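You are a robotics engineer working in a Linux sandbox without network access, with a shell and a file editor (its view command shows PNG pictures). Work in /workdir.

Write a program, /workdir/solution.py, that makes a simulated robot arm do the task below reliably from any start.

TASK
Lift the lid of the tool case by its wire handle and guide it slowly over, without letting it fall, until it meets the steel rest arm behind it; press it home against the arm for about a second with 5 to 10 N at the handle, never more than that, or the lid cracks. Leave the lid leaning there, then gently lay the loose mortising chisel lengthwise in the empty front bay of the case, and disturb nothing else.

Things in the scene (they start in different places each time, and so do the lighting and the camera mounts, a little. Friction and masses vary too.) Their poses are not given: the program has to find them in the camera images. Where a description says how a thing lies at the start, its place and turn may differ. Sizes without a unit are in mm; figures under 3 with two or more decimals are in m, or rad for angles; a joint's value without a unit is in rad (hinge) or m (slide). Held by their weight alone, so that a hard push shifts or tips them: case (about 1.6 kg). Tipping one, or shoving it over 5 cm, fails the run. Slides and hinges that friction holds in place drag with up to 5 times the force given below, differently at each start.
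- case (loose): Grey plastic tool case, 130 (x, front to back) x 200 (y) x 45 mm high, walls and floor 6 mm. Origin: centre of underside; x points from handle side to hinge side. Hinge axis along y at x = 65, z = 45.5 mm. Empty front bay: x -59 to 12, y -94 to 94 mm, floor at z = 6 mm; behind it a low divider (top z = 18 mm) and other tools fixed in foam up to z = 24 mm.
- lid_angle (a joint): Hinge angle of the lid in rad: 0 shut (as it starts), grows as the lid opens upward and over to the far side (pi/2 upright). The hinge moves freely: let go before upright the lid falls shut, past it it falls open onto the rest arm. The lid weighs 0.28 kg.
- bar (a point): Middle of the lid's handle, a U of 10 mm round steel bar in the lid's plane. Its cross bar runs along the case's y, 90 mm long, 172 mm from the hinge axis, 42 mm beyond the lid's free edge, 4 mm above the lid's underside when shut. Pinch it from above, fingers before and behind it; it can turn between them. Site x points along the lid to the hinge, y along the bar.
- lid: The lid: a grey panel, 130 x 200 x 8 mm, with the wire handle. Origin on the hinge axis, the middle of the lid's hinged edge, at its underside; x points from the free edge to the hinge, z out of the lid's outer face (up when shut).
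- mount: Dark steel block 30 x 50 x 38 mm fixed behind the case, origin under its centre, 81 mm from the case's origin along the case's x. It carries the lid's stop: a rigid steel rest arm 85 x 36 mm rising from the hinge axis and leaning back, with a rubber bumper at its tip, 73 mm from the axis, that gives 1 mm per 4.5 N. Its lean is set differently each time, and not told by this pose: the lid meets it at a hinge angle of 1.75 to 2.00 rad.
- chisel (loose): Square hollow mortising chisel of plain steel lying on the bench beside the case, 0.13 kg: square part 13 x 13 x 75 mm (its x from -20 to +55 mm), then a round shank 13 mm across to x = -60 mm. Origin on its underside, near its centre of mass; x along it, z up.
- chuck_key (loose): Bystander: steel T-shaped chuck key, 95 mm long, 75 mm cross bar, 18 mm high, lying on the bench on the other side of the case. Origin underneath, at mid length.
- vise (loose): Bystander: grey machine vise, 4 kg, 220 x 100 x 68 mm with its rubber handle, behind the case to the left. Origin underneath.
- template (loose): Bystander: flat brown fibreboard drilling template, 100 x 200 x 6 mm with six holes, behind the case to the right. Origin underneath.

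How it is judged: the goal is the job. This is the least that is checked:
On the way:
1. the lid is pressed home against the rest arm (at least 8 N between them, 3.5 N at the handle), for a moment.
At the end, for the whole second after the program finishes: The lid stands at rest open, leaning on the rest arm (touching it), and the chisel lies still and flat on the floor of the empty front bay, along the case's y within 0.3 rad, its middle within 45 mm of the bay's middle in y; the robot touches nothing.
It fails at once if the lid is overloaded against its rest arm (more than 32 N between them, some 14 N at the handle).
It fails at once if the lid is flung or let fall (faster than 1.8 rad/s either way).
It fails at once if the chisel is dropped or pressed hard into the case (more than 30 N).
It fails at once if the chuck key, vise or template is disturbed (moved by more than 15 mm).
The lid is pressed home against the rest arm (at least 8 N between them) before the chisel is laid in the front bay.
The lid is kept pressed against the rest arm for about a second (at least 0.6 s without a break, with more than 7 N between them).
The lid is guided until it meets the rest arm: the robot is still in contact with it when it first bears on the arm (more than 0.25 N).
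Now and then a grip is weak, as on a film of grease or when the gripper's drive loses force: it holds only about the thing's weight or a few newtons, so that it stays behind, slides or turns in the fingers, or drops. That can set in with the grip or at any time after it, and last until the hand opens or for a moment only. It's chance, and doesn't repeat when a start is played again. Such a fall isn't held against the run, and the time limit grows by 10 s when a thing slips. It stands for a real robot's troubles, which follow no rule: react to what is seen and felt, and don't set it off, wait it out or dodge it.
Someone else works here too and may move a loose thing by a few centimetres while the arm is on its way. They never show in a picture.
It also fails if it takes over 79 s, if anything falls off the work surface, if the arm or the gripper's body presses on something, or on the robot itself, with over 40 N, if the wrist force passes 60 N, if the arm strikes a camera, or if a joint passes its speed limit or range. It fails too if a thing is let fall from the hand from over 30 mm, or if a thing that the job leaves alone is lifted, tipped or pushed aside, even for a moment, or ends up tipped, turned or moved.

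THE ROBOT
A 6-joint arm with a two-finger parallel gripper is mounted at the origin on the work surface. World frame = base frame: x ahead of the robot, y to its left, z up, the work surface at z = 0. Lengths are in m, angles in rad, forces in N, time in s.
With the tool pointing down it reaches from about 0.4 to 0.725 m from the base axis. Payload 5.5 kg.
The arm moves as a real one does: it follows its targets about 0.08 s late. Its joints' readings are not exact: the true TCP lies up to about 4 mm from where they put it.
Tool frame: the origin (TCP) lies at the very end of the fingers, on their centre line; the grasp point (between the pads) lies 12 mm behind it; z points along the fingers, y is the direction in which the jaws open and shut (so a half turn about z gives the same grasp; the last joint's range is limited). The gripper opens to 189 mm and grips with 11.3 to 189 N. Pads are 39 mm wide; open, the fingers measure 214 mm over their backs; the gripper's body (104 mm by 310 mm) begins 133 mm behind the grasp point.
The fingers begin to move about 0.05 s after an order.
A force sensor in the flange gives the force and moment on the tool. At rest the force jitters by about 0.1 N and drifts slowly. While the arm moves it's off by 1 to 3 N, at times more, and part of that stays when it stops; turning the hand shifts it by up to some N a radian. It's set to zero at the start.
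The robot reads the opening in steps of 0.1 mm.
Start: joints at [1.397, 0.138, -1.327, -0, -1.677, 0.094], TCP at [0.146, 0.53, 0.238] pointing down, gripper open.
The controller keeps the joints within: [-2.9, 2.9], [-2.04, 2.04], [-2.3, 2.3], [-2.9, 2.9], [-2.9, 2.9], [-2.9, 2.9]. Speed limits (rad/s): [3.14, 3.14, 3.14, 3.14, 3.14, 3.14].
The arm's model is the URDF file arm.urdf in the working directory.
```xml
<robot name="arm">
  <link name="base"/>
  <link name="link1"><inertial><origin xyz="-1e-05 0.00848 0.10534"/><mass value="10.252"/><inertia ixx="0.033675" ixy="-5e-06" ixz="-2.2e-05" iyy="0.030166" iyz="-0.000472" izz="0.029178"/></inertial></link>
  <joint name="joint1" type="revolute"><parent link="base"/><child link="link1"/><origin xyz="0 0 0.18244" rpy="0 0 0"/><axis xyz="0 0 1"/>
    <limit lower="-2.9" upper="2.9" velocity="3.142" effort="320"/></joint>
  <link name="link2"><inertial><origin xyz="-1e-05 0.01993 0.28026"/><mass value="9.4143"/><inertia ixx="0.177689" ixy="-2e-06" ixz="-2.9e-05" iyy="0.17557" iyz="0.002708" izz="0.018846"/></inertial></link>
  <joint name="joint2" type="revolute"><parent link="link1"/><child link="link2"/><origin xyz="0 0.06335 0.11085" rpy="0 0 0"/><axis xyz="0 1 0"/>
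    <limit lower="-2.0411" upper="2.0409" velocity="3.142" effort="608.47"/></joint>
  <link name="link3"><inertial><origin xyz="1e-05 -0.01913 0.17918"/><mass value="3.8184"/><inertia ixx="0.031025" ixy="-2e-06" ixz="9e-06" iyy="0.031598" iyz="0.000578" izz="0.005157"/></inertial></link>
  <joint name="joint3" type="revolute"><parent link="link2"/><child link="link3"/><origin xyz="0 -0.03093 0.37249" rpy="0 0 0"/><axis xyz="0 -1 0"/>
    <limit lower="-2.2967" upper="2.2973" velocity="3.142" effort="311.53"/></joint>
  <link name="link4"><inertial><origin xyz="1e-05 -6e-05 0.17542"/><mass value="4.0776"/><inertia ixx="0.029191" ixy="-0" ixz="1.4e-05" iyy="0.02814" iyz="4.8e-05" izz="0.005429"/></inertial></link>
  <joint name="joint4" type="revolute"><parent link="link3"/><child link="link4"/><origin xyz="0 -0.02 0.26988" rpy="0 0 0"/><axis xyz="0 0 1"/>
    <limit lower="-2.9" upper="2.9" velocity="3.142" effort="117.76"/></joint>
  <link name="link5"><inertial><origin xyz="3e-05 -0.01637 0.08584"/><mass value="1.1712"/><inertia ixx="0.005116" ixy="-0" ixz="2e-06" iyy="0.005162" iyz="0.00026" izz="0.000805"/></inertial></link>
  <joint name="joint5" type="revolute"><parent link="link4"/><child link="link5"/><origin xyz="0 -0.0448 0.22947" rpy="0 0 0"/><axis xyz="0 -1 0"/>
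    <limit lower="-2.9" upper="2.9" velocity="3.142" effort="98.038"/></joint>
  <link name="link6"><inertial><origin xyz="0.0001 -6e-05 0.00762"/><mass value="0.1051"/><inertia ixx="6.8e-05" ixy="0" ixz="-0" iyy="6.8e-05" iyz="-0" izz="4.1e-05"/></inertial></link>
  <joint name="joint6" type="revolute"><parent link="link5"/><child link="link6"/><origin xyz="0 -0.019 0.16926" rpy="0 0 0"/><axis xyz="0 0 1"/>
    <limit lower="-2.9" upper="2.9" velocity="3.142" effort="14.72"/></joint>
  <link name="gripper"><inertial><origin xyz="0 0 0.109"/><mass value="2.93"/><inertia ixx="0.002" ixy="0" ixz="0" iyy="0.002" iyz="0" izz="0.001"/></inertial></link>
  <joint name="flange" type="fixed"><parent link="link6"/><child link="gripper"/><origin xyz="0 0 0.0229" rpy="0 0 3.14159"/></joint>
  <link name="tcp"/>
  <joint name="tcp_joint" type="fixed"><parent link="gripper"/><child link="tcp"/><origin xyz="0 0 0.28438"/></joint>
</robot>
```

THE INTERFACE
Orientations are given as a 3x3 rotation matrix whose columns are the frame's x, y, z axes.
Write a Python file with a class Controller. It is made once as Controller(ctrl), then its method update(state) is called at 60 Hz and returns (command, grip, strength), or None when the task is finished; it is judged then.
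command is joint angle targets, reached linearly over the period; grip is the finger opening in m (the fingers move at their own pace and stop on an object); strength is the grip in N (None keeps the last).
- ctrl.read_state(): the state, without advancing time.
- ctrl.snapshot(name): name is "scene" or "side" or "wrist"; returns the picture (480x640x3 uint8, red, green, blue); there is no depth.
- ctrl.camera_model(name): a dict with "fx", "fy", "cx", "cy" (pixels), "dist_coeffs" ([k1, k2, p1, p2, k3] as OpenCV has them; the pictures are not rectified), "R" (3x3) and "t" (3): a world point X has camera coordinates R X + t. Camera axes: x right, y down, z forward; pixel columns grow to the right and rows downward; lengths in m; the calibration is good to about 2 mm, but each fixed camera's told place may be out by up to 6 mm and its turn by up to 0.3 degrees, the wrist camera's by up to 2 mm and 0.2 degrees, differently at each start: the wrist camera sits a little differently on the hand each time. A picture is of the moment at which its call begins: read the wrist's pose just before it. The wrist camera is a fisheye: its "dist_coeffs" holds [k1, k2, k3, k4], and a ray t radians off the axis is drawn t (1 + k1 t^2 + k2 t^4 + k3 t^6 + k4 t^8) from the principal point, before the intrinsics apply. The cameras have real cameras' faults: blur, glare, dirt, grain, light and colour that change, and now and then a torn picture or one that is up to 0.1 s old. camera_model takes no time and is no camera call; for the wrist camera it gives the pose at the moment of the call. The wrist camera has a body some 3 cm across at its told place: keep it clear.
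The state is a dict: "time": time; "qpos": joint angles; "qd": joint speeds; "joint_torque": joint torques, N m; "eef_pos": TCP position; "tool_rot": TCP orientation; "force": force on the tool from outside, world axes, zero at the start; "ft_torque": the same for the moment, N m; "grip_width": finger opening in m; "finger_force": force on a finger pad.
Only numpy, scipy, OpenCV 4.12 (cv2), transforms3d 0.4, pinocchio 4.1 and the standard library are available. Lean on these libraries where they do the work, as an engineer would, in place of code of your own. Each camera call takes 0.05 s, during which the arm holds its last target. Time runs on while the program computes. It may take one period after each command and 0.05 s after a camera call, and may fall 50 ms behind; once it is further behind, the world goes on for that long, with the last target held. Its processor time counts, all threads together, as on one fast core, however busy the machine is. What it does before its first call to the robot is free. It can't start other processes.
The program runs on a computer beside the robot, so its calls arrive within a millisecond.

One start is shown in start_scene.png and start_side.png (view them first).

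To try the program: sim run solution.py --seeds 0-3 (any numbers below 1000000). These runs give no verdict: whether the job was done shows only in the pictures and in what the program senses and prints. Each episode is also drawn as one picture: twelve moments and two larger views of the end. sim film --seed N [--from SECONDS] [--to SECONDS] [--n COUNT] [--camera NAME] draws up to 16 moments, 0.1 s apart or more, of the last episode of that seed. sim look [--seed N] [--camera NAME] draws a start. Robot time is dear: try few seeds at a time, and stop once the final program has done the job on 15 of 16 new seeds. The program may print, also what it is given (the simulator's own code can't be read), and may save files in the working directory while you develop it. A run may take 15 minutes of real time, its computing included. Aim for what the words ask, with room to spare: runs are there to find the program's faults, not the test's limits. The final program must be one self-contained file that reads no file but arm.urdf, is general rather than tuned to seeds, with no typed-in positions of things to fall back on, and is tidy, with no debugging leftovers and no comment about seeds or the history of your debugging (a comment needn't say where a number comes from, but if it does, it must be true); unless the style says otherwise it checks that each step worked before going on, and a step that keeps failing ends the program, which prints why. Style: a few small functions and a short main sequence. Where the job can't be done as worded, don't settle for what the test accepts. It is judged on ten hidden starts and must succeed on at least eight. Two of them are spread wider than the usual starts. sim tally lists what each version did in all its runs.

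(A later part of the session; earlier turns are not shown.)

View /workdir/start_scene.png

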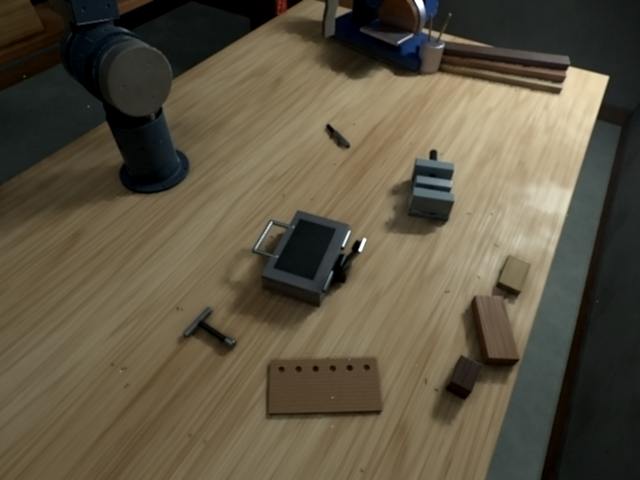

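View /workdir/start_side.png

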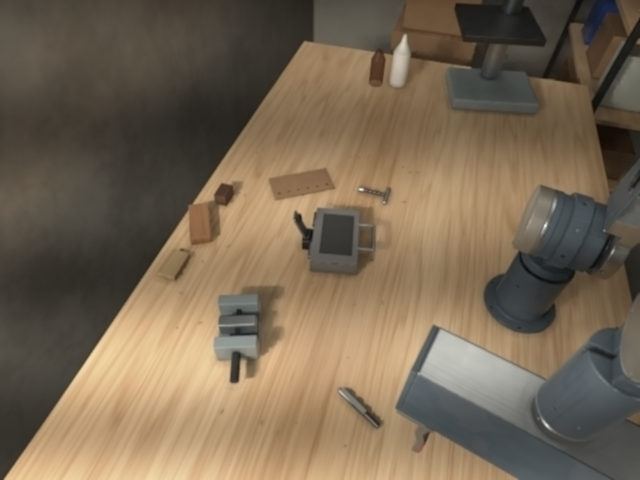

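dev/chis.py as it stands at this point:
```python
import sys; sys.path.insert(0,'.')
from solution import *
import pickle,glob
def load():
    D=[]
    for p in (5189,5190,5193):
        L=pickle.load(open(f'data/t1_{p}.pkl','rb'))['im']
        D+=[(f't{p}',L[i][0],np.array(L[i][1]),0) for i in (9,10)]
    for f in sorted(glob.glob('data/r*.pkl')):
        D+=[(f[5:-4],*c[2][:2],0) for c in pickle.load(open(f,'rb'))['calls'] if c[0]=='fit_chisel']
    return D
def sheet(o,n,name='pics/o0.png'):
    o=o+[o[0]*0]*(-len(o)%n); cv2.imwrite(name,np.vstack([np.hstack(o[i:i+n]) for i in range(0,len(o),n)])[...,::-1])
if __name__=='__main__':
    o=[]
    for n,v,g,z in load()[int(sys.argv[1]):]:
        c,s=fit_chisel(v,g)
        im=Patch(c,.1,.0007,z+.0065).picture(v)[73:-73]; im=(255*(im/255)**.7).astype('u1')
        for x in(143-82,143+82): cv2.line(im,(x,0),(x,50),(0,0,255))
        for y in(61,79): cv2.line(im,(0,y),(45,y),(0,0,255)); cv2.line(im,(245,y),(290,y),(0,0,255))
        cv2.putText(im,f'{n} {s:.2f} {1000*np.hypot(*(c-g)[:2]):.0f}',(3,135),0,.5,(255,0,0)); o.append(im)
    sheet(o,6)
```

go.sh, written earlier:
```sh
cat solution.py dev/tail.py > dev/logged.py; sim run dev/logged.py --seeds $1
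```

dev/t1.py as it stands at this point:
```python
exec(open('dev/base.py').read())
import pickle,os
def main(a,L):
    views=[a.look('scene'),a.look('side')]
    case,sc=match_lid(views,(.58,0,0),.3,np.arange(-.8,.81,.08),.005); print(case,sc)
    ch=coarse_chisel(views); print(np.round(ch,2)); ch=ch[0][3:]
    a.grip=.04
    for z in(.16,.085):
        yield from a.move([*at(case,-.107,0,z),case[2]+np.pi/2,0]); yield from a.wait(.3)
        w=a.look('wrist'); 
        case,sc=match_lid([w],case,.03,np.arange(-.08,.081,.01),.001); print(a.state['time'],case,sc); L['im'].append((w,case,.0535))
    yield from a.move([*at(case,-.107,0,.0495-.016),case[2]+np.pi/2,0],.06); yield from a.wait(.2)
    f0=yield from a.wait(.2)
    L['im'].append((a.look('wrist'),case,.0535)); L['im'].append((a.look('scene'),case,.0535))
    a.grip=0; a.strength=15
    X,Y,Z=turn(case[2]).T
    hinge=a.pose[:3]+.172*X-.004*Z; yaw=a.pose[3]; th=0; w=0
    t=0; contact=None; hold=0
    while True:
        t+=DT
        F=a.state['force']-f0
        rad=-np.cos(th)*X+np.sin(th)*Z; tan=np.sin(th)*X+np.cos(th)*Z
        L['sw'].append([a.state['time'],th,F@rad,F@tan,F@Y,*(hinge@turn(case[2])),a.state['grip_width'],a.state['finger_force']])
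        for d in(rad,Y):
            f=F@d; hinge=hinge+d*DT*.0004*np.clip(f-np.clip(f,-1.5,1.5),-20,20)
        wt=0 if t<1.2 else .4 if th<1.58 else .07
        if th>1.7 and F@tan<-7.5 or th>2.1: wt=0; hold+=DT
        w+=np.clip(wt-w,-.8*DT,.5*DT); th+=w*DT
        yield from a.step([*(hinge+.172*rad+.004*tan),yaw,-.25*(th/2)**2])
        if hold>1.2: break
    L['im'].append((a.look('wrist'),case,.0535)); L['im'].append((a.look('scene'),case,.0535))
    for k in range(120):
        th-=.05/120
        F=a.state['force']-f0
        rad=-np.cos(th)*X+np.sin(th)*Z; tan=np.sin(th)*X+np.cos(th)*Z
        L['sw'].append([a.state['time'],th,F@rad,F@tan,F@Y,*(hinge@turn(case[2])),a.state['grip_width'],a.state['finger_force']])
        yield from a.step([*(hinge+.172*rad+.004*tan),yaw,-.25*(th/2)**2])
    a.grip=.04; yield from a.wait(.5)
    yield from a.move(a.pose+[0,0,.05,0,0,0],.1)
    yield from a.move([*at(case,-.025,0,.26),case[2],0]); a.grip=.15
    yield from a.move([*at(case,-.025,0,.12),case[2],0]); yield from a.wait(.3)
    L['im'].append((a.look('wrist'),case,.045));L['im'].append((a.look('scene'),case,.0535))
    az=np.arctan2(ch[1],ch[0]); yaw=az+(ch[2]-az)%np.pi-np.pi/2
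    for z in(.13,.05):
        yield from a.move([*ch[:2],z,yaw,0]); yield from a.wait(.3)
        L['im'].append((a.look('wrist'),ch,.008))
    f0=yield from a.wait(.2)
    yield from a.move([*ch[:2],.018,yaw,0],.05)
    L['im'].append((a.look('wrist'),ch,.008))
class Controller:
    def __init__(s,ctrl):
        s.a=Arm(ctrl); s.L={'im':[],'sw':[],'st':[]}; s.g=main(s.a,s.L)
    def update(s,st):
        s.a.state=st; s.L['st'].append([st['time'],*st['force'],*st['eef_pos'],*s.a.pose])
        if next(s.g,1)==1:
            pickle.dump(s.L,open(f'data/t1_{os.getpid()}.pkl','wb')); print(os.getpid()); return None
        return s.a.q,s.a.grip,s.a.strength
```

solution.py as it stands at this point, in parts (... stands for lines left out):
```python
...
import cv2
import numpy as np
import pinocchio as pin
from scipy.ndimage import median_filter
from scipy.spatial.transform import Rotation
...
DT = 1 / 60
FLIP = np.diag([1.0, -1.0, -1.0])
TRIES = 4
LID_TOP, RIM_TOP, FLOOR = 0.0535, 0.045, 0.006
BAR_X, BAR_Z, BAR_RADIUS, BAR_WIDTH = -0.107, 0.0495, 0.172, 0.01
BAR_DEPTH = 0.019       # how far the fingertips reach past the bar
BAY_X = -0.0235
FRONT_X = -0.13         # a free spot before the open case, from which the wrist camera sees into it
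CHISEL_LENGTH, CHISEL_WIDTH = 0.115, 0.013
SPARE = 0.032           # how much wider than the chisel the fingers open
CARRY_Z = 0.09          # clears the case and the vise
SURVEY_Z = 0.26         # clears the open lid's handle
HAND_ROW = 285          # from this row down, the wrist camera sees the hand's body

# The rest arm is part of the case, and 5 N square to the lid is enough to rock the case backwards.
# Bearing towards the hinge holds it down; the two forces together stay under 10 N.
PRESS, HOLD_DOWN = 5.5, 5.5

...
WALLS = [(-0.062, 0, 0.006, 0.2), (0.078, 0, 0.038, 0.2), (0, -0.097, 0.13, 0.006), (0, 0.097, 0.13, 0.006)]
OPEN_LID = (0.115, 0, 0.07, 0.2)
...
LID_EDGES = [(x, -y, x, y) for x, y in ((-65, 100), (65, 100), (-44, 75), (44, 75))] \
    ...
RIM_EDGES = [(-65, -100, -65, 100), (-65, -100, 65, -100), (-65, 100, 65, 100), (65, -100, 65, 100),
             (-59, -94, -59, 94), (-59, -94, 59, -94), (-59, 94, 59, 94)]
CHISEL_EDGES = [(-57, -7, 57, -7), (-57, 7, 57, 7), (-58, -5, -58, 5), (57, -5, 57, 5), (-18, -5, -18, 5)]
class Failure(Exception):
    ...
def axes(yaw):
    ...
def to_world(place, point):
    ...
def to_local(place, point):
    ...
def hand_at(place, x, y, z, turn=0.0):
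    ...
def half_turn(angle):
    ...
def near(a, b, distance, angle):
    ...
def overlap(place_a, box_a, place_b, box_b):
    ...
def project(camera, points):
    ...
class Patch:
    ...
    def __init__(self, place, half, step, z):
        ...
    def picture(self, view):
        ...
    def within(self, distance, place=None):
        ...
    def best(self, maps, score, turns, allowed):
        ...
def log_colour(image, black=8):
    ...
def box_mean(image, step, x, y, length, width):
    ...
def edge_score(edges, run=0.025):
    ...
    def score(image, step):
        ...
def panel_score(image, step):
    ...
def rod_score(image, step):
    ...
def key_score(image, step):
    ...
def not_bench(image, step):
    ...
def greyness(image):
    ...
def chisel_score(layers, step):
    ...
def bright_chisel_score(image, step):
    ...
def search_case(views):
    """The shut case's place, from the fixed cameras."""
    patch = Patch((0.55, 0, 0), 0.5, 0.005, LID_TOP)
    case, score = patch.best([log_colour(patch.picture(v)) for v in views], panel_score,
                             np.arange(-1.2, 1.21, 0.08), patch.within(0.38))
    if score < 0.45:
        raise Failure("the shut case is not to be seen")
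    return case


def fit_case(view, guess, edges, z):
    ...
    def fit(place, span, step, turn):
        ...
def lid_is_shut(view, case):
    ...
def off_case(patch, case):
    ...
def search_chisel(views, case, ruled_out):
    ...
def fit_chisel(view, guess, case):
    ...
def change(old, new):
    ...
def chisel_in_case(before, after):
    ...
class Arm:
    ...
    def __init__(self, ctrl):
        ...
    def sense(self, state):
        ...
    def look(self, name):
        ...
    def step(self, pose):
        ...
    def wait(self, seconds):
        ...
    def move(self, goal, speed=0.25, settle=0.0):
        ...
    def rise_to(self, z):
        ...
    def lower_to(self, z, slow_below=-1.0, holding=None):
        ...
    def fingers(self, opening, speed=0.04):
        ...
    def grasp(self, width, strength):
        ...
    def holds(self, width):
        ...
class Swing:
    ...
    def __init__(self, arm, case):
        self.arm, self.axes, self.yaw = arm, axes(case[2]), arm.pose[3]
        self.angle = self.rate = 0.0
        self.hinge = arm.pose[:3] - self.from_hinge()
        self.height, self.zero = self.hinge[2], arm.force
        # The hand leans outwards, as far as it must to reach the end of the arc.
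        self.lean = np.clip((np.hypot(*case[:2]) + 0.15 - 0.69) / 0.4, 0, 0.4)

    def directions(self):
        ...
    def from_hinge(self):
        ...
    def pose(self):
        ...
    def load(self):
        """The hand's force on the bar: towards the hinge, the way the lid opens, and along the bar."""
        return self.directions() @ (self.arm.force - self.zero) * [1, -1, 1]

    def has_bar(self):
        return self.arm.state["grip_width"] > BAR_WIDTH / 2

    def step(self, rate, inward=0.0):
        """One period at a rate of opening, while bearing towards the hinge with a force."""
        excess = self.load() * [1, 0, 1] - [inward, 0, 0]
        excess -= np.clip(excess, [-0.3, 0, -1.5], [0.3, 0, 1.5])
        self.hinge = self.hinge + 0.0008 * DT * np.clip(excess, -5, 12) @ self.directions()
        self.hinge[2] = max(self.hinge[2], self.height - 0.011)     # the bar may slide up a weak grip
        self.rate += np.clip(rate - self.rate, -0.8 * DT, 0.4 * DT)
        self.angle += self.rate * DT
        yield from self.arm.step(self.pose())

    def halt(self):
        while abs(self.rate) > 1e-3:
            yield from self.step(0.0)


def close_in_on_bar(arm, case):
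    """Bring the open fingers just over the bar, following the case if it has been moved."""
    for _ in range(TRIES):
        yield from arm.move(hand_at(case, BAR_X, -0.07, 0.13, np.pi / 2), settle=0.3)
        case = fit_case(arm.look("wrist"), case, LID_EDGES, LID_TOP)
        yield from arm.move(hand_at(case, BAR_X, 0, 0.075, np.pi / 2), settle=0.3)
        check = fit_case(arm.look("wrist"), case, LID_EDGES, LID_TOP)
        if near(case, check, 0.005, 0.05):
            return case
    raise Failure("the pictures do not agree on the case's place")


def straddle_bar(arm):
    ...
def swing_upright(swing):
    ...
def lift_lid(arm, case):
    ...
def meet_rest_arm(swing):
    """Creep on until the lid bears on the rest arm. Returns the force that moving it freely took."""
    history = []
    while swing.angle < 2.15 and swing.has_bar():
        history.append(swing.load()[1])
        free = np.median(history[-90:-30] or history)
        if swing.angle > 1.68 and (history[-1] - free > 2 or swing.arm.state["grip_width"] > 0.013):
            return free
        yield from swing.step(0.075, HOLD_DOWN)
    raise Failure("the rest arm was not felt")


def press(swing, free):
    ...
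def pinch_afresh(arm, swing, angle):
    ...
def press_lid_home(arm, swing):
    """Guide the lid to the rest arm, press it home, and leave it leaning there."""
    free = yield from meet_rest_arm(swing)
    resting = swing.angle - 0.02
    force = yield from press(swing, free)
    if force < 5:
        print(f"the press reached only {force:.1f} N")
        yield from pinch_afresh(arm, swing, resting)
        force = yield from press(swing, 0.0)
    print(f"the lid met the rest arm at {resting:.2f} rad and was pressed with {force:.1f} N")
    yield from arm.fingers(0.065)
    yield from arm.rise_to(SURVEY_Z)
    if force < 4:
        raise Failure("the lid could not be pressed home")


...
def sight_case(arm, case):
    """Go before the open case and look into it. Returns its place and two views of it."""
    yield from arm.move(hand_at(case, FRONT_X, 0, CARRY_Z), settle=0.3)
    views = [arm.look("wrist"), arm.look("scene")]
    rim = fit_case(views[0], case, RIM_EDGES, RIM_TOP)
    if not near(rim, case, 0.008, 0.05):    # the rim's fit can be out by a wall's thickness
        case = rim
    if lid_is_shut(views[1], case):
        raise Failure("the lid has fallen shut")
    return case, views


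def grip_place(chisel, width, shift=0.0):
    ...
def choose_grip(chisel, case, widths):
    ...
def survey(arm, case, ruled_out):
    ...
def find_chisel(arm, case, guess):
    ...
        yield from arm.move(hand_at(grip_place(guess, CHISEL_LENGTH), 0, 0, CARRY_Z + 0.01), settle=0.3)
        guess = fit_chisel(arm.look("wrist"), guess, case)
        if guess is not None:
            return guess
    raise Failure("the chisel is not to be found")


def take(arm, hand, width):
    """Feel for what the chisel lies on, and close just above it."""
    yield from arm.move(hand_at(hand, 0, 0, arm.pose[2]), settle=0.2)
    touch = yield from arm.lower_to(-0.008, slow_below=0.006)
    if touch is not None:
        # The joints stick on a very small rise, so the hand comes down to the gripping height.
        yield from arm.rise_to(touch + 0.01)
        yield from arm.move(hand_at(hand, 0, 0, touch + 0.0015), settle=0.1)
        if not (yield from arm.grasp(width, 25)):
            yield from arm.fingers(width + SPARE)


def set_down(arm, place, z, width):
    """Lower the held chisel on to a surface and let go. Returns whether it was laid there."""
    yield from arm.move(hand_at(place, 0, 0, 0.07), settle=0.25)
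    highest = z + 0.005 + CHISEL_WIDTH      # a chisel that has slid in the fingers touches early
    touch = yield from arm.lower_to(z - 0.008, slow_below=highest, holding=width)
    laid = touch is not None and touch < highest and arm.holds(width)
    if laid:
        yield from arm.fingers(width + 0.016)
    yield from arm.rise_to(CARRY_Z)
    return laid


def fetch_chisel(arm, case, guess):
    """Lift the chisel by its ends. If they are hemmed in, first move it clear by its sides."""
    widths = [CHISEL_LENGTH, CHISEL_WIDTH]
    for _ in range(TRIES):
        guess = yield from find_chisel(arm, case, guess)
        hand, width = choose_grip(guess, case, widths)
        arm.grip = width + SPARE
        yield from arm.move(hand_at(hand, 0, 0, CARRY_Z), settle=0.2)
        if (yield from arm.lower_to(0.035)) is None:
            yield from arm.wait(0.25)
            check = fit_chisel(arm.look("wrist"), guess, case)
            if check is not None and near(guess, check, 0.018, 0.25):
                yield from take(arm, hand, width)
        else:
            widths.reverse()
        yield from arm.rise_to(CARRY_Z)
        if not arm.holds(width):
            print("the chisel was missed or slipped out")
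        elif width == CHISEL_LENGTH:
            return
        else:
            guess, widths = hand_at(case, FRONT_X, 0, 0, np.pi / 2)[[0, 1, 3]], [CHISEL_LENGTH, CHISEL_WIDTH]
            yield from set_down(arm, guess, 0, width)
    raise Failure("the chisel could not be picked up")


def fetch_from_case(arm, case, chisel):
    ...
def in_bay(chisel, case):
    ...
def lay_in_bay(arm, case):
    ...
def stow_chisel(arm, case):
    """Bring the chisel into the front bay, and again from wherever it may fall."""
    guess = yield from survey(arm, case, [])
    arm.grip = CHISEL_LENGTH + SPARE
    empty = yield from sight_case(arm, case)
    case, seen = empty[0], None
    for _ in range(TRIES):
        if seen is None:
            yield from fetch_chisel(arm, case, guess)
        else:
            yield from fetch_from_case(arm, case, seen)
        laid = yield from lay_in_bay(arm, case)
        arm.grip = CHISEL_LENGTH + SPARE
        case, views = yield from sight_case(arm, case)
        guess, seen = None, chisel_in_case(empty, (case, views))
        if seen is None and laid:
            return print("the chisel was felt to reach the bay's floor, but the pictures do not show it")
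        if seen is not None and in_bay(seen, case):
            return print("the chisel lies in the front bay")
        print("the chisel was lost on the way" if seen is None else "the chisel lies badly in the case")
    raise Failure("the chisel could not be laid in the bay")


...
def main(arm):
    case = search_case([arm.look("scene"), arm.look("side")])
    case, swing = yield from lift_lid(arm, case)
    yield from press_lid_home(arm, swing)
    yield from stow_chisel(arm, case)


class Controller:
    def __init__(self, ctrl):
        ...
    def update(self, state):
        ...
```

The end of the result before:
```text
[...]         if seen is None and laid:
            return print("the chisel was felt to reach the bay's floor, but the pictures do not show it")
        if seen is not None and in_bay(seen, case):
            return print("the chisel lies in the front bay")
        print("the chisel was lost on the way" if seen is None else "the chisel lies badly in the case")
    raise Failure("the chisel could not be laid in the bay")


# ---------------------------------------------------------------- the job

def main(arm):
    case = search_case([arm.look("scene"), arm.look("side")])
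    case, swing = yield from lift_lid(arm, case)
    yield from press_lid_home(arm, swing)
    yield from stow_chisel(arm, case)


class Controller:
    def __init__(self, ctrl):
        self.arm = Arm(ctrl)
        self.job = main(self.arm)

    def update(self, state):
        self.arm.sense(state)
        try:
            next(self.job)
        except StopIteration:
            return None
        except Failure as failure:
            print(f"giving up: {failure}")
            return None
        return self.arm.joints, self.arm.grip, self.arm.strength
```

```bash
cd /workdir; python3 - <<'E'
s=open('solution.py').read()
def rep(a,b):
    global s
    assert s.count(a)==1,a
    s=s.replace(a,b)
def between(a,b,new):
    global s
    i=s.index(a); j=s.index(b,i); s=s[:i]+new+s[j:]
rep("SURVEY_Z = 0.26 ","SURVEY_Z = 0.27 ")
rep("np.hypot(*case[:2]) + 0.15 - 0.69","np.hypot(*case[:2]) - 0.54")
rep('''"""The shut case's place, from the fixed cameras."""''','''"""The shut case's place, or None, from the fixed cameras."""''')
rep('''    if score < 0.45:
        raise Failure("the shut case is not to be seen")
    return case
''','''    return case if score > 0.45 else None
''')
rep("def close_in_on_bar",'''def find_case(arm):
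    for _ in range(TRIES):
        case = search_case([arm.look("scene"), arm.look("side")])
        if case is not None:
            return case
        yield from arm.wait(0.3)
    raise Failure("the shut case is not to be seen")


def close_in_on_bar''')
rep('''    case = search_case([arm.look("scene"), arm.look("side")])
    case, swing''','''    case = yield from find_case(arm)
    case, swing''')
rep('''    def step(self, rate, inward''','''    def forced_open(self):
        return self.arm.state["grip_width"] > BAR_WIDTH + 0.003

    def step(self, rate, inward''')
rep('swing.arm.state["grip_width"] > 0.013','swing.forced_open()')
rep('''    free = yield from meet_rest_arm(swing)
    resting = swing.angle - 0.02
    force = yield from press(swing, free)
''','''    while True:
        free = yield from meet_rest_arm(swing)
        resting = swing.angle - 0.02
        force = yield from press(swing, free)
        if force > 1.5 or swing.forced_open():      # otherwise a jolt was felt, not the rest arm
            break
''')
rep('''    if not near(rim, case, 0.008, 0.05):    # the rim's fit can be out by a wall's thickness
        case = rim
''','''    # The fit can be out by a wall's thickness; a larger move counts once a second picture shows it too.
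    if not near(rim, case, 0.008, 0.05):
        check = fit_case(arm.look("wrist"), case, RIM_EDGES, RIM_TOP)
        case = check if near(rim, check, 0.008, 0.05) else case
''')
between("def take(","def set_down",'''def take(arm, hand, width):
    """Feel for what the chisel lies on, and close just above it. Returns the height that was felt."""
    yield from arm.move(hand_at(hand, 0, 0, arm.pose[2]), settle=0.2)
    touch = yield from arm.lower_to(-0.008, slow_below=0.006)
    if touch is None:
        raise Failure("the bench was not felt")
    # The joints stick on a very small rise, so the hand comes down to the gripping height.
    yield from arm.rise_to(touch + 0.01)
    yield from arm.move(hand_at(hand, 0, 0, touch + 0.0015), settle=0.1)
    if not (yield from arm.grasp(width, 25)):
        yield from arm.fingers(width + SPARE)
    return touch


def try_grip(arm, case, chisel, hand, width):
    """Go down, take the chisel if it still lies there, and rise. Returns whether the way was blocked."""
    arm.grip = width + SPARE
    yield from arm.move(hand_at(hand, 0, 0, CARRY_Z), settle=0.2)
    blocked = (yield from arm.lower_to(0.035)) is not None
    if not blocked:
        yield from arm.wait(0.25)
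        check = fit_chisel(arm.look("wrist"), chisel, case)
        if check is not None and near(chisel, check, 0.018, 0.25):
            blocked = (yield from take(arm, hand, width)) > 0.01
    yield from arm.rise_to(CARRY_Z)
    return blocked


''')
between("        arm.grip = width + SPARE\n        yield from arm.move(hand_at(hand, 0, 0, CARRY_Z), settle=0.2)\n        if","        if not arm.holds(width):\n            print",'''        if (yield from try_grip(arm, case, guess, hand, width)):
            widths.reverse()
''')
rep('''            return print("the chisel was felt to reach the bay's floor, but the pictures do not show it")
''','''            print("the chisel was felt to reach the bay's floor, but the pictures do not show it")
            return
''')
rep('''            return print("the chisel lies in the front bay")
''','''            print("the chisel lies in the front bay")
            return
''')
open('solution.py','w').write(s)
E
mv data/r*.pkl data/old; sh dev/go.sh 103-103 | grep -v -e drawn -e printed;  sh dev/go.sh 300-307 | grep -v -e drawn -e printed
```

```text
seed 103: ran (44.93 s, 2.33 s of it while the program computed)
  peaks (forces smoothed over 0.04 s; joint_speed as a share of its limit): {'wrist_N': 13.87, 'joint_speed': 0.51}; upsets: ['case was moved 18 mm at 2.2 s']
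    [17.8] the lid met the rest arm at 1.79 rad and was pressed with 5.3 N
    [42.8] the chisel lies in the front bay
    [42.8] data/r20470.pkl
1 run
seed 300: ran (46.63 s, 2.27 s of it while the program computed)
  peaks (forces smoothed over 0.04 s; joint_speed as a share of its limit): {'wrist_N': 12.98, 'joint_speed': 0.59}; upsets: ['case was moved 15 mm at 2.1 s']
    [19.4] the lid met the rest arm at 1.94 rad and was pressed with 5.5 N
    [44.8] the chisel lies in the front bay
    [44.8] data/r21722.pkl
seed 301: ran (43.83 s, 2.19 s of it while the program computed)
  peaks (forces smoothed over 0.04 s; joint_speed as a share of its limit): {'wrist_N': 11.59, 'joint_speed': 0.53}; upsets: ['case was moved 23 mm at 1.9 s']
    [17.6] the lid met the rest arm at 1.81 rad and was pressed with 5.4 N
    [42.0] the chisel lies in the front bay
    [42.0] data/r21724.pkl
seed 302: ran (63.28 s, 2.57 s of it while the program computed)
  peaks (forces smoothed over 0.04 s; joint_speed as a share of its limit): {'wrist_N': 15.25, 'joint_speed': 0.61}; upsets: ['case was moved 35 mm at 2.1 s']
    [19.7] the lid met the rest arm at 1.95 rad and was pressed with 5.3 N
    [61.5] the chisel lies in the front bay
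    [61.5] data/r21725.pkl
seed 303: ran (12.88 s, 1.32 s of it while the program computed)
  peaks (forces smoothed over 0.04 s; joint_speed as a share of its limit): {'wrist_N': 11.08, 'joint_speed': 0.59}
    [7.1] the handle was missed or slipped out
    [11.6] giving up: the pose [0.69 0.42 0.11 0.12 0.   0.  ] is out of the arm's reach
    [11.6] data/r21726.pkl
seed 304: ran (43.66 s, 2.12 s of it while the program computed)
  peaks (forces smoothed over 0.04 s; joint_speed as a share of its limit): {'wrist_N': 12.95, 'joint_speed': 0.53}
    [17.7] the lid met the rest arm at 1.79 rad and was pressed with 5.3 N
    [41.9] the chisel lies in the front bay
    [41.9] data/r22816.pkl
seed 305: ran (53.1 s, 2.65 s of it while the program computed)
  peaks (forces smoothed over 0.04 s; joint_speed as a share of its limit): {'wrist_N': 12.73, 'joint_speed': 0.57}; upsets: ['case was moved 32 mm at 1.8 s']
    [18.1] the lid met the rest arm at 1.86 rad and was pressed with 5.4 N
    [34.2] the chisel was missed or slipped out
    [51.3] the chisel lies in the front bay
    [51.3] data/r24925.pkl
seed 306: ran (46.3 s, 2.27 s of it while the program computed)
  peaks (forces smoothed over 0.04 s; joint_speed as a share of its limit): {'wrist_N': 9.62, 'joint_speed': 0.51}; upsets: ['case was moved 31 mm at 2.2 s']
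    [18.2] the lid met the rest arm at 1.81 rad and was pressed with 5.4 N
    [44.5] the chisel lies in the front bay
    [44.5] data/r24977.pkl
seed 307: ran (43.22 s, 2.17 s of it while the program computed)
  peaks (forces smoothed over 0.04 s; joint_speed as a share of its limit): {'wrist_N': 9.04, 'joint_speed': 0.5}
    [17.8] the lid met the rest arm at 1.80 rad and was pressed with 5.3 N
    [41.5] the chisel lies in the front bay
    [41.5] data/r25802.pkl
8 run
```

```bash
cd /workdir; ls pics | grep -e _303 -e _302 -e _305; python3 - <<'E'
import sys; sys.path.insert(0,'dev')
from chis import *
np.set_printoptions(suppress=True,linewidth=200,precision=3)
for p in (21726,21725,24925):
    L=pickle.load(open(f'data/r{p}.pkl','rb'))
    for c in L['calls']: print(p,c[0],c[1],c[3])
T=np.array(L['st']); print(T[(T[:,0]>30)&(T[:,0]<34.5)][::12][:,[0,1,2,3,6,9,13,14]])
L=pickle.load(open('data/r21726.pkl','rb'))
o=[np.pad(v[1],((0,480-len(v[1])),(0,0),(0,0))) for n,t,p,v in L['im'][:6]]
sheet(o,3)
E
cp pics/film_*_303.png pics/a.png; cp pics/film_*_302.png pics/b.png
```

View /workdir/pics/o0.png

View /workdir/pics/b.png

```text
film_106_302.png
film_106_303.png
film_106_305.png
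21726 search_case 0.0 [ 0.735  0.33  -0.96 ]
21726 fit_case 2.475 [ 0.725  0.347 -1.08 ]
21726 fit_case 3.65 [ 0.713  0.371 -1.2  ]
21726 fit_case 4.8583 [ 0.73   0.349 -1.08 ]
21726 fit_case 6.05 [ 0.727  0.349 -1.08 ]
21726 fit_case 8.6167 [ 0.731  0.327 -1.36 ]
21726 fit_case 9.825 [ 0.764  0.379 -1.6  ]
21726 fit_case 11.0 [ 0.788  0.323 -1.6  ]
21725 search_case 0.0 [ 0.6  -0.01  0.  ]
21725 fit_case 3.3333 [ 0.567 -0.002  0.024]
21725 fit_case 4.5667 [ 0.567 -0.002  0.024]
21725 search_chisel 23.825 [0.498 0.159 2.487]
21725 fit_case 25.8167 [ 0.566 -0.001  0.024]
21725 fit_chisel 27.3417 [ 0.501  0.158 -0.654]
21725 fit_chisel 31.3667 [ 0.498  0.159 -0.624]
21725 fit_chisel 46.15 [ 0.436 -0.006  1.625]
21725 fit_chisel 48.8333 [ 0.436 -0.006  1.61 ]
21725 fit_case 54.5417 [ 0.566 -0.001  0.024]
21725 fit_case 61.4667 [ 0.566 -0.001  0.024]
21725 chisel_in_case 61.4667 [ 0.543 -0.004  1.584]
24925 search_case 0.0 [0.62 0.09 0.  ]
24925 fit_case 3.0 [0.613 0.118 0.016]
24925 fit_case 4.2333 [0.613 0.117 0.04 ]
24925 search_chisel 22.2667 [ 0.426 -0.282  2.094]
24925 fit_case 24.4083 [0.612 0.116 0.016]
24925 fit_chisel 26.55 [ 0.431 -0.286  5.183]
24925 fit_chisel 29.225 [ 0.431 -0.286  5.183]
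24925 fit_chisel 34.8167 [ 0.424 -0.278  5.183]
24925 fit_chisel 37.5083 [ 0.424 -0.279  5.168]
24925 fit_case 44.4333 [0.613 0.116 0.016]
24925 fit_case 51.275 [0.613 0.116 0.016]
24925 chisel_in_case 51.275 [0.589 0.116 4.739]
[[30.017 -1.66  -0.517  0.441  0.035  0.034  0.147  0.   ]
 [30.217 -1.686 -0.501  0.972  0.031  0.028  0.147  0.   ]
 [30.417 -1.395  0.229  0.203  0.023  0.02   0.147  0.   ]
 [30.617 -2.474 -0.052  1.015  0.015  0.012  0.147  0.   ]
 [30.817 -1.805  0.201  0.39   0.009  0.008  0.147  0.   ]
 [31.017 -1.654  0.357  0.29   0.006  0.006  0.147  0.   ]
 [31.217 -1.719 -0.36   0.54   0.005  0.004  0.147  0.   ]
 [31.417 -2.089 -0.884  0.208  0.003  0.003  0.147  0.   ]
 [31.617 -5.043  2.677 11.604  0.002  0.003  0.147  5.635]
 [31.817 -2.027 -0.493 -0.284  0.003  0.012  0.147  0.   ]
 [32.017 -0.695 -0.306  1.004  0.008  0.009  0.147  0.   ]
 [32.217 -1.037 -0.789  0.199  0.007  0.004  0.147  0.   ]
 [32.417 -1.956 -0.064  0.241  0.006  0.004  0.146  0.   ]
 [32.617 -1.806 -0.186  0.193  0.006  0.004  0.138  0.   ]
 [32.817 -2.258  0.071  0.075  0.005  0.004  0.13   0.   ]
 [33.017 -2.015 -0.184  0.505  0.004  0.004  0.122  0.   ]
 [33.217 -1.62  -0.583  1.982  0.004  0.004  0.115 25.001]
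 [33.417 -1.995 -0.334  0.856  0.004  0.004  0.115  7.959]
 [33.617 -2.036 -0.031  0.85   0.004  0.007  0.115  7.007]
 [33.817 -3.086  0.516 -2.568  0.017  0.038  0.108  0.   ]
 [34.017 -1.546 -1.065  1.806  0.06   0.078  0.095  0.   ]
 [34.217 -1.769 -0.086  2.687  0.085  0.09   0.095  0.   ]
 [34.417 -1.319  0.058 -1.26   0.092  0.098  0.127  0.   ]]
```

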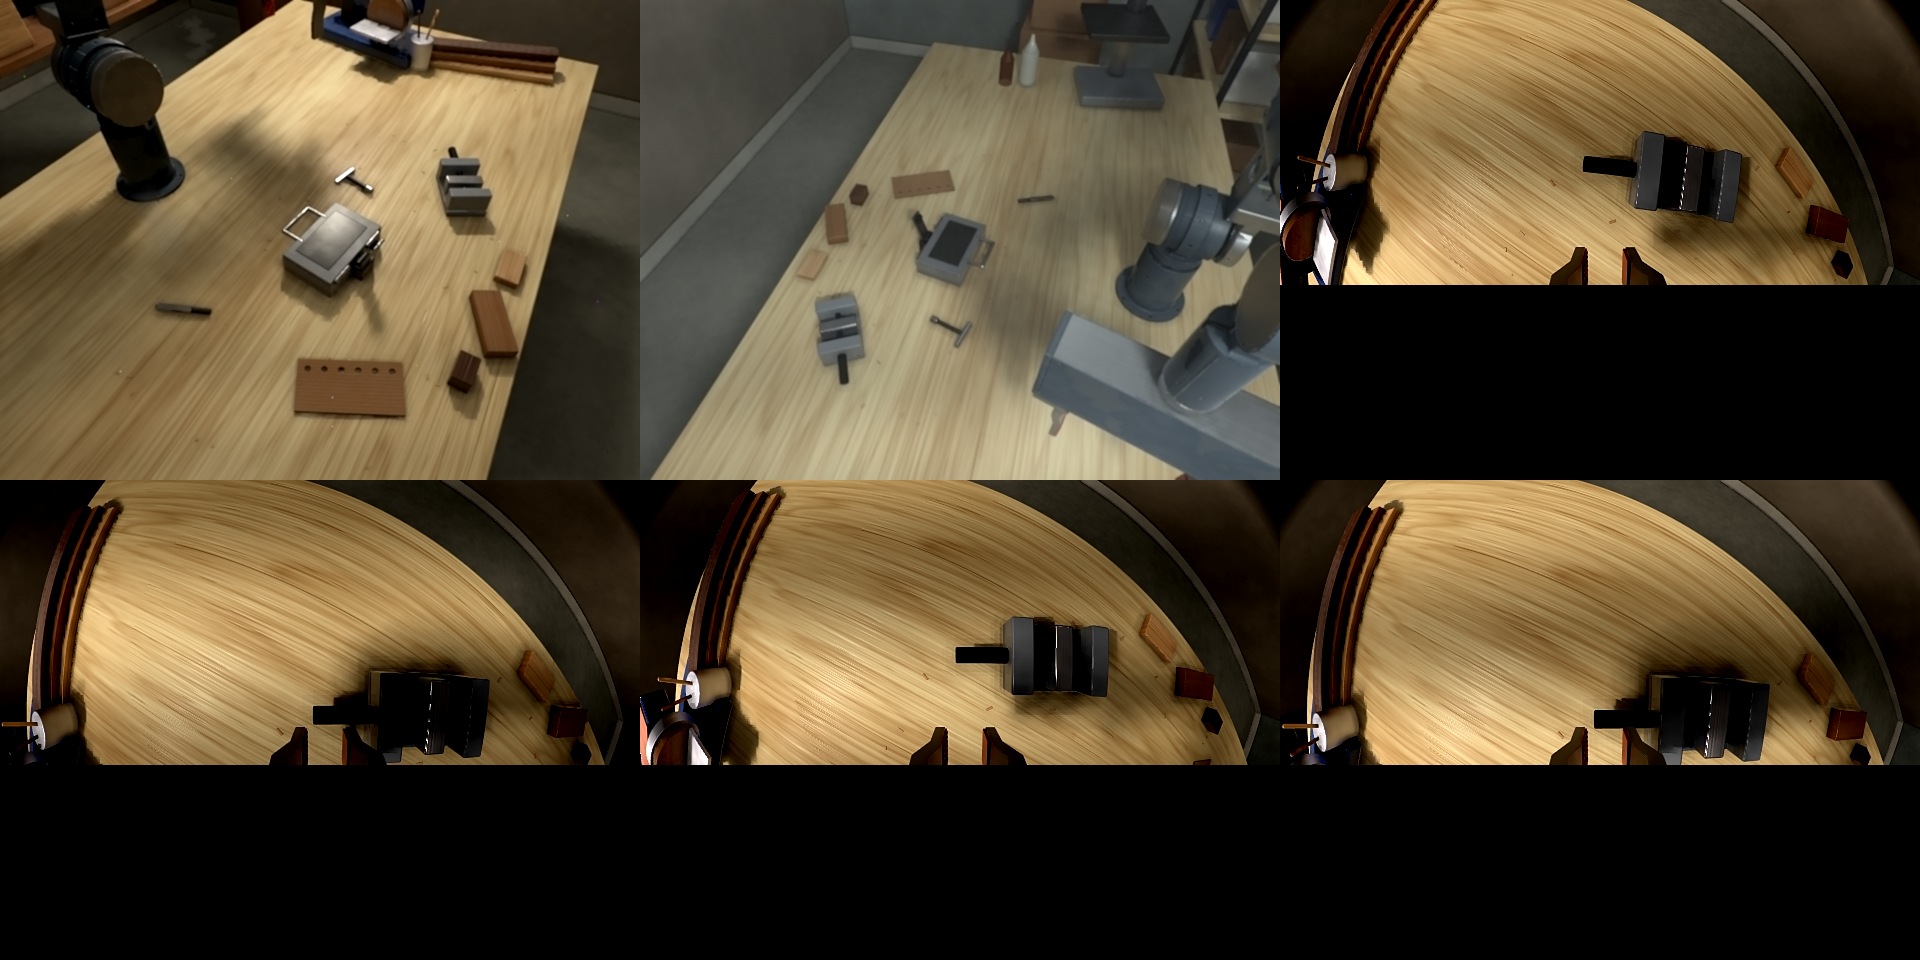

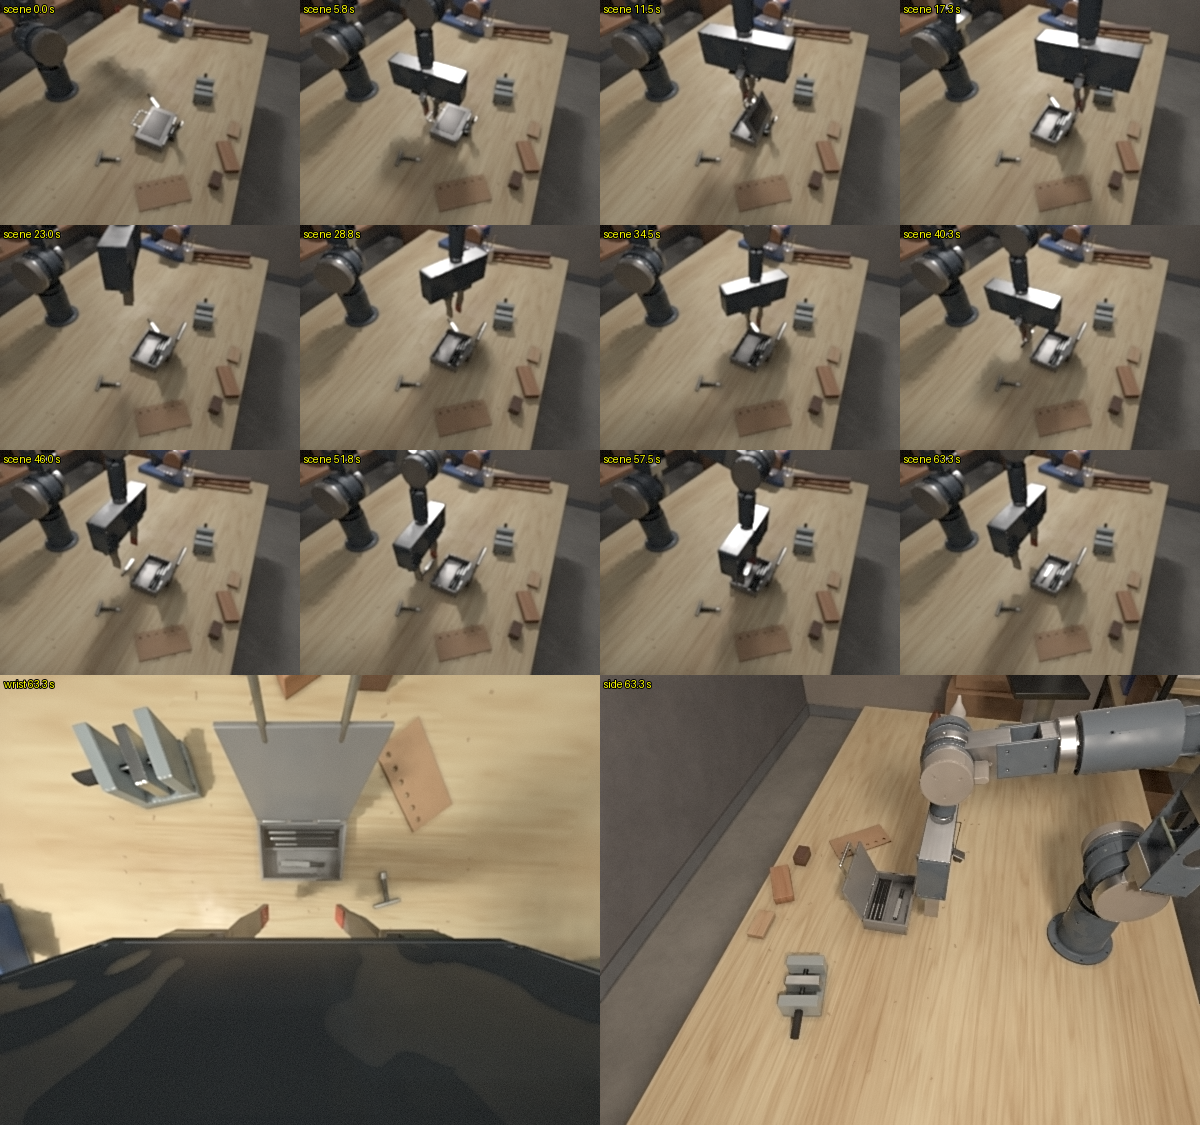

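```bash
cd /workdir; cat > dev/m3.py <<'E'
import sys; sys.path.insert(0,'dev')
from chis import *
from multiprocessing import Pool
np.set_printoptions(suppress=True,linewidth=220,precision=2)
V={}; W=[]
for f in sorted(glob.glob('data/[rs]*.pkl')+glob.glob('data/old/[rk]*.pkl')):
    L=pickle.load(open(f,'rb')); c=L['calls'][0]; V.setdefault(tuple(c[3].round(2)),(c[2][0],c[3] if '21726' not in f else None))
    C=[c for c in L['calls'] if c[0]=='fit_case' and c[2][3]==LID_TOP]
    if C and len(C[0][3])==3: W+=[(f,c[2][0],c[3]) for c in (C if '21726' in f else C[:1])]
def ev(a):
    v,c=a; patch = Patch((0.55, 0, 0), 0.5, 0.004, LID_TOP); M=[log_colour(patch.picture(w)) for w in v]; T=np.arange(-1.2, 1.21, 0.08); al=patch.within(.38)
    if c is None: c=patch.best(M[1:],panel_score,T,al)[0]
    E=edge_score(LID_EDGES); out=[]
    two=lambda f:(lambda im,st:[f(np.ascontiguousarray(im[...,k:k+3]),st) for k in (0,3)])
    for sc in (lambda i,s:np.max(two(panel_score)(i,s),0), lambda i,s:np.mean(two(E)(i,s),0), lambda i,s:np.mean(two(lambda i,s:np.maximum(panel_score(i,s),0)**2)(i,s),0),lambda i,s:np.mean(two(lambda i,s:np.maximum(panel_score(i,s),0)**2+E(i,s))(i,s),0)):
        out.append([patch.best([np.dstack(M)],sc,T,al&m)[1] for m in (patch.within(.015,c),~patch.within(.05,c))])
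    return out
def ew(a):
    f,v,c=a; P=Patch(c,.13,.001,LID_TOP); black = 1 + 0.15 * float(Patch(c, 0.12, 0.005, LID_TOP).picture(v).mean()); m=log_colour(P.picture(v),black)
    return ['21726' in f,P.best([m],edge_score(LID_EDGES),[0],P.within(.002))[1],P.best([m],panel_score,[0],P.within(.002))[1]]
with Pool(4) as p: R=np.array(p.map(ev,list(V.values()))); Q=np.array(p.map(ew,W))
print(len(R))
for k in range(R.shape[1]): print('true',np.sort(R[:,k,0])[:5],'false',np.sort(R[:,k,1])[-5:],'margin', np.sort(R[:,k,0]-R[:,k,1])[:5])
print(np.sort(Q[Q[:,0]==0,1:],0)[:6].T, Q[Q[:,0]==1,1:].T)
E
time OMP_NUM_THREADS=1 python3 dev/m3.py
```

```text
62
true [0.91 0.93 0.94 0.94 0.94] false [0.73 0.75 0.77 0.77 0.82] margin [0.15 0.16 0.19 0.19 0.22]
true [0.55 0.57 0.58 0.58 0.58] false [0.53 0.54 0.54 0.54 0.55] margin [0.07 0.08 0.1  0.1  0.11]
true [0.46 0.46 0.47 0.49 0.49] false [0.29 0.31 0.32 0.32 0.33] margin [0.19 0.21 0.23 0.24 0.24]
true [1.01 1.02 1.05 1.07 1.07] false [0.72 0.72 0.74 0.74 0.74] margin [0.36 0.39 0.42 0.42 0.45]
[[0.55 0.62 0.65 0.65 0.65 0.65]
 [0.6  0.68 0.74 0.83 0.85 0.87]] [[ 0.4   0.4   0.35  0.39  0.36  0.44  0.44]
 [ 0.19  0.32  0.36 -0.01  0.45  0.48  0.43]]

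real	0m41.675s
user	2m27.328s
sys	0m0.658s
```

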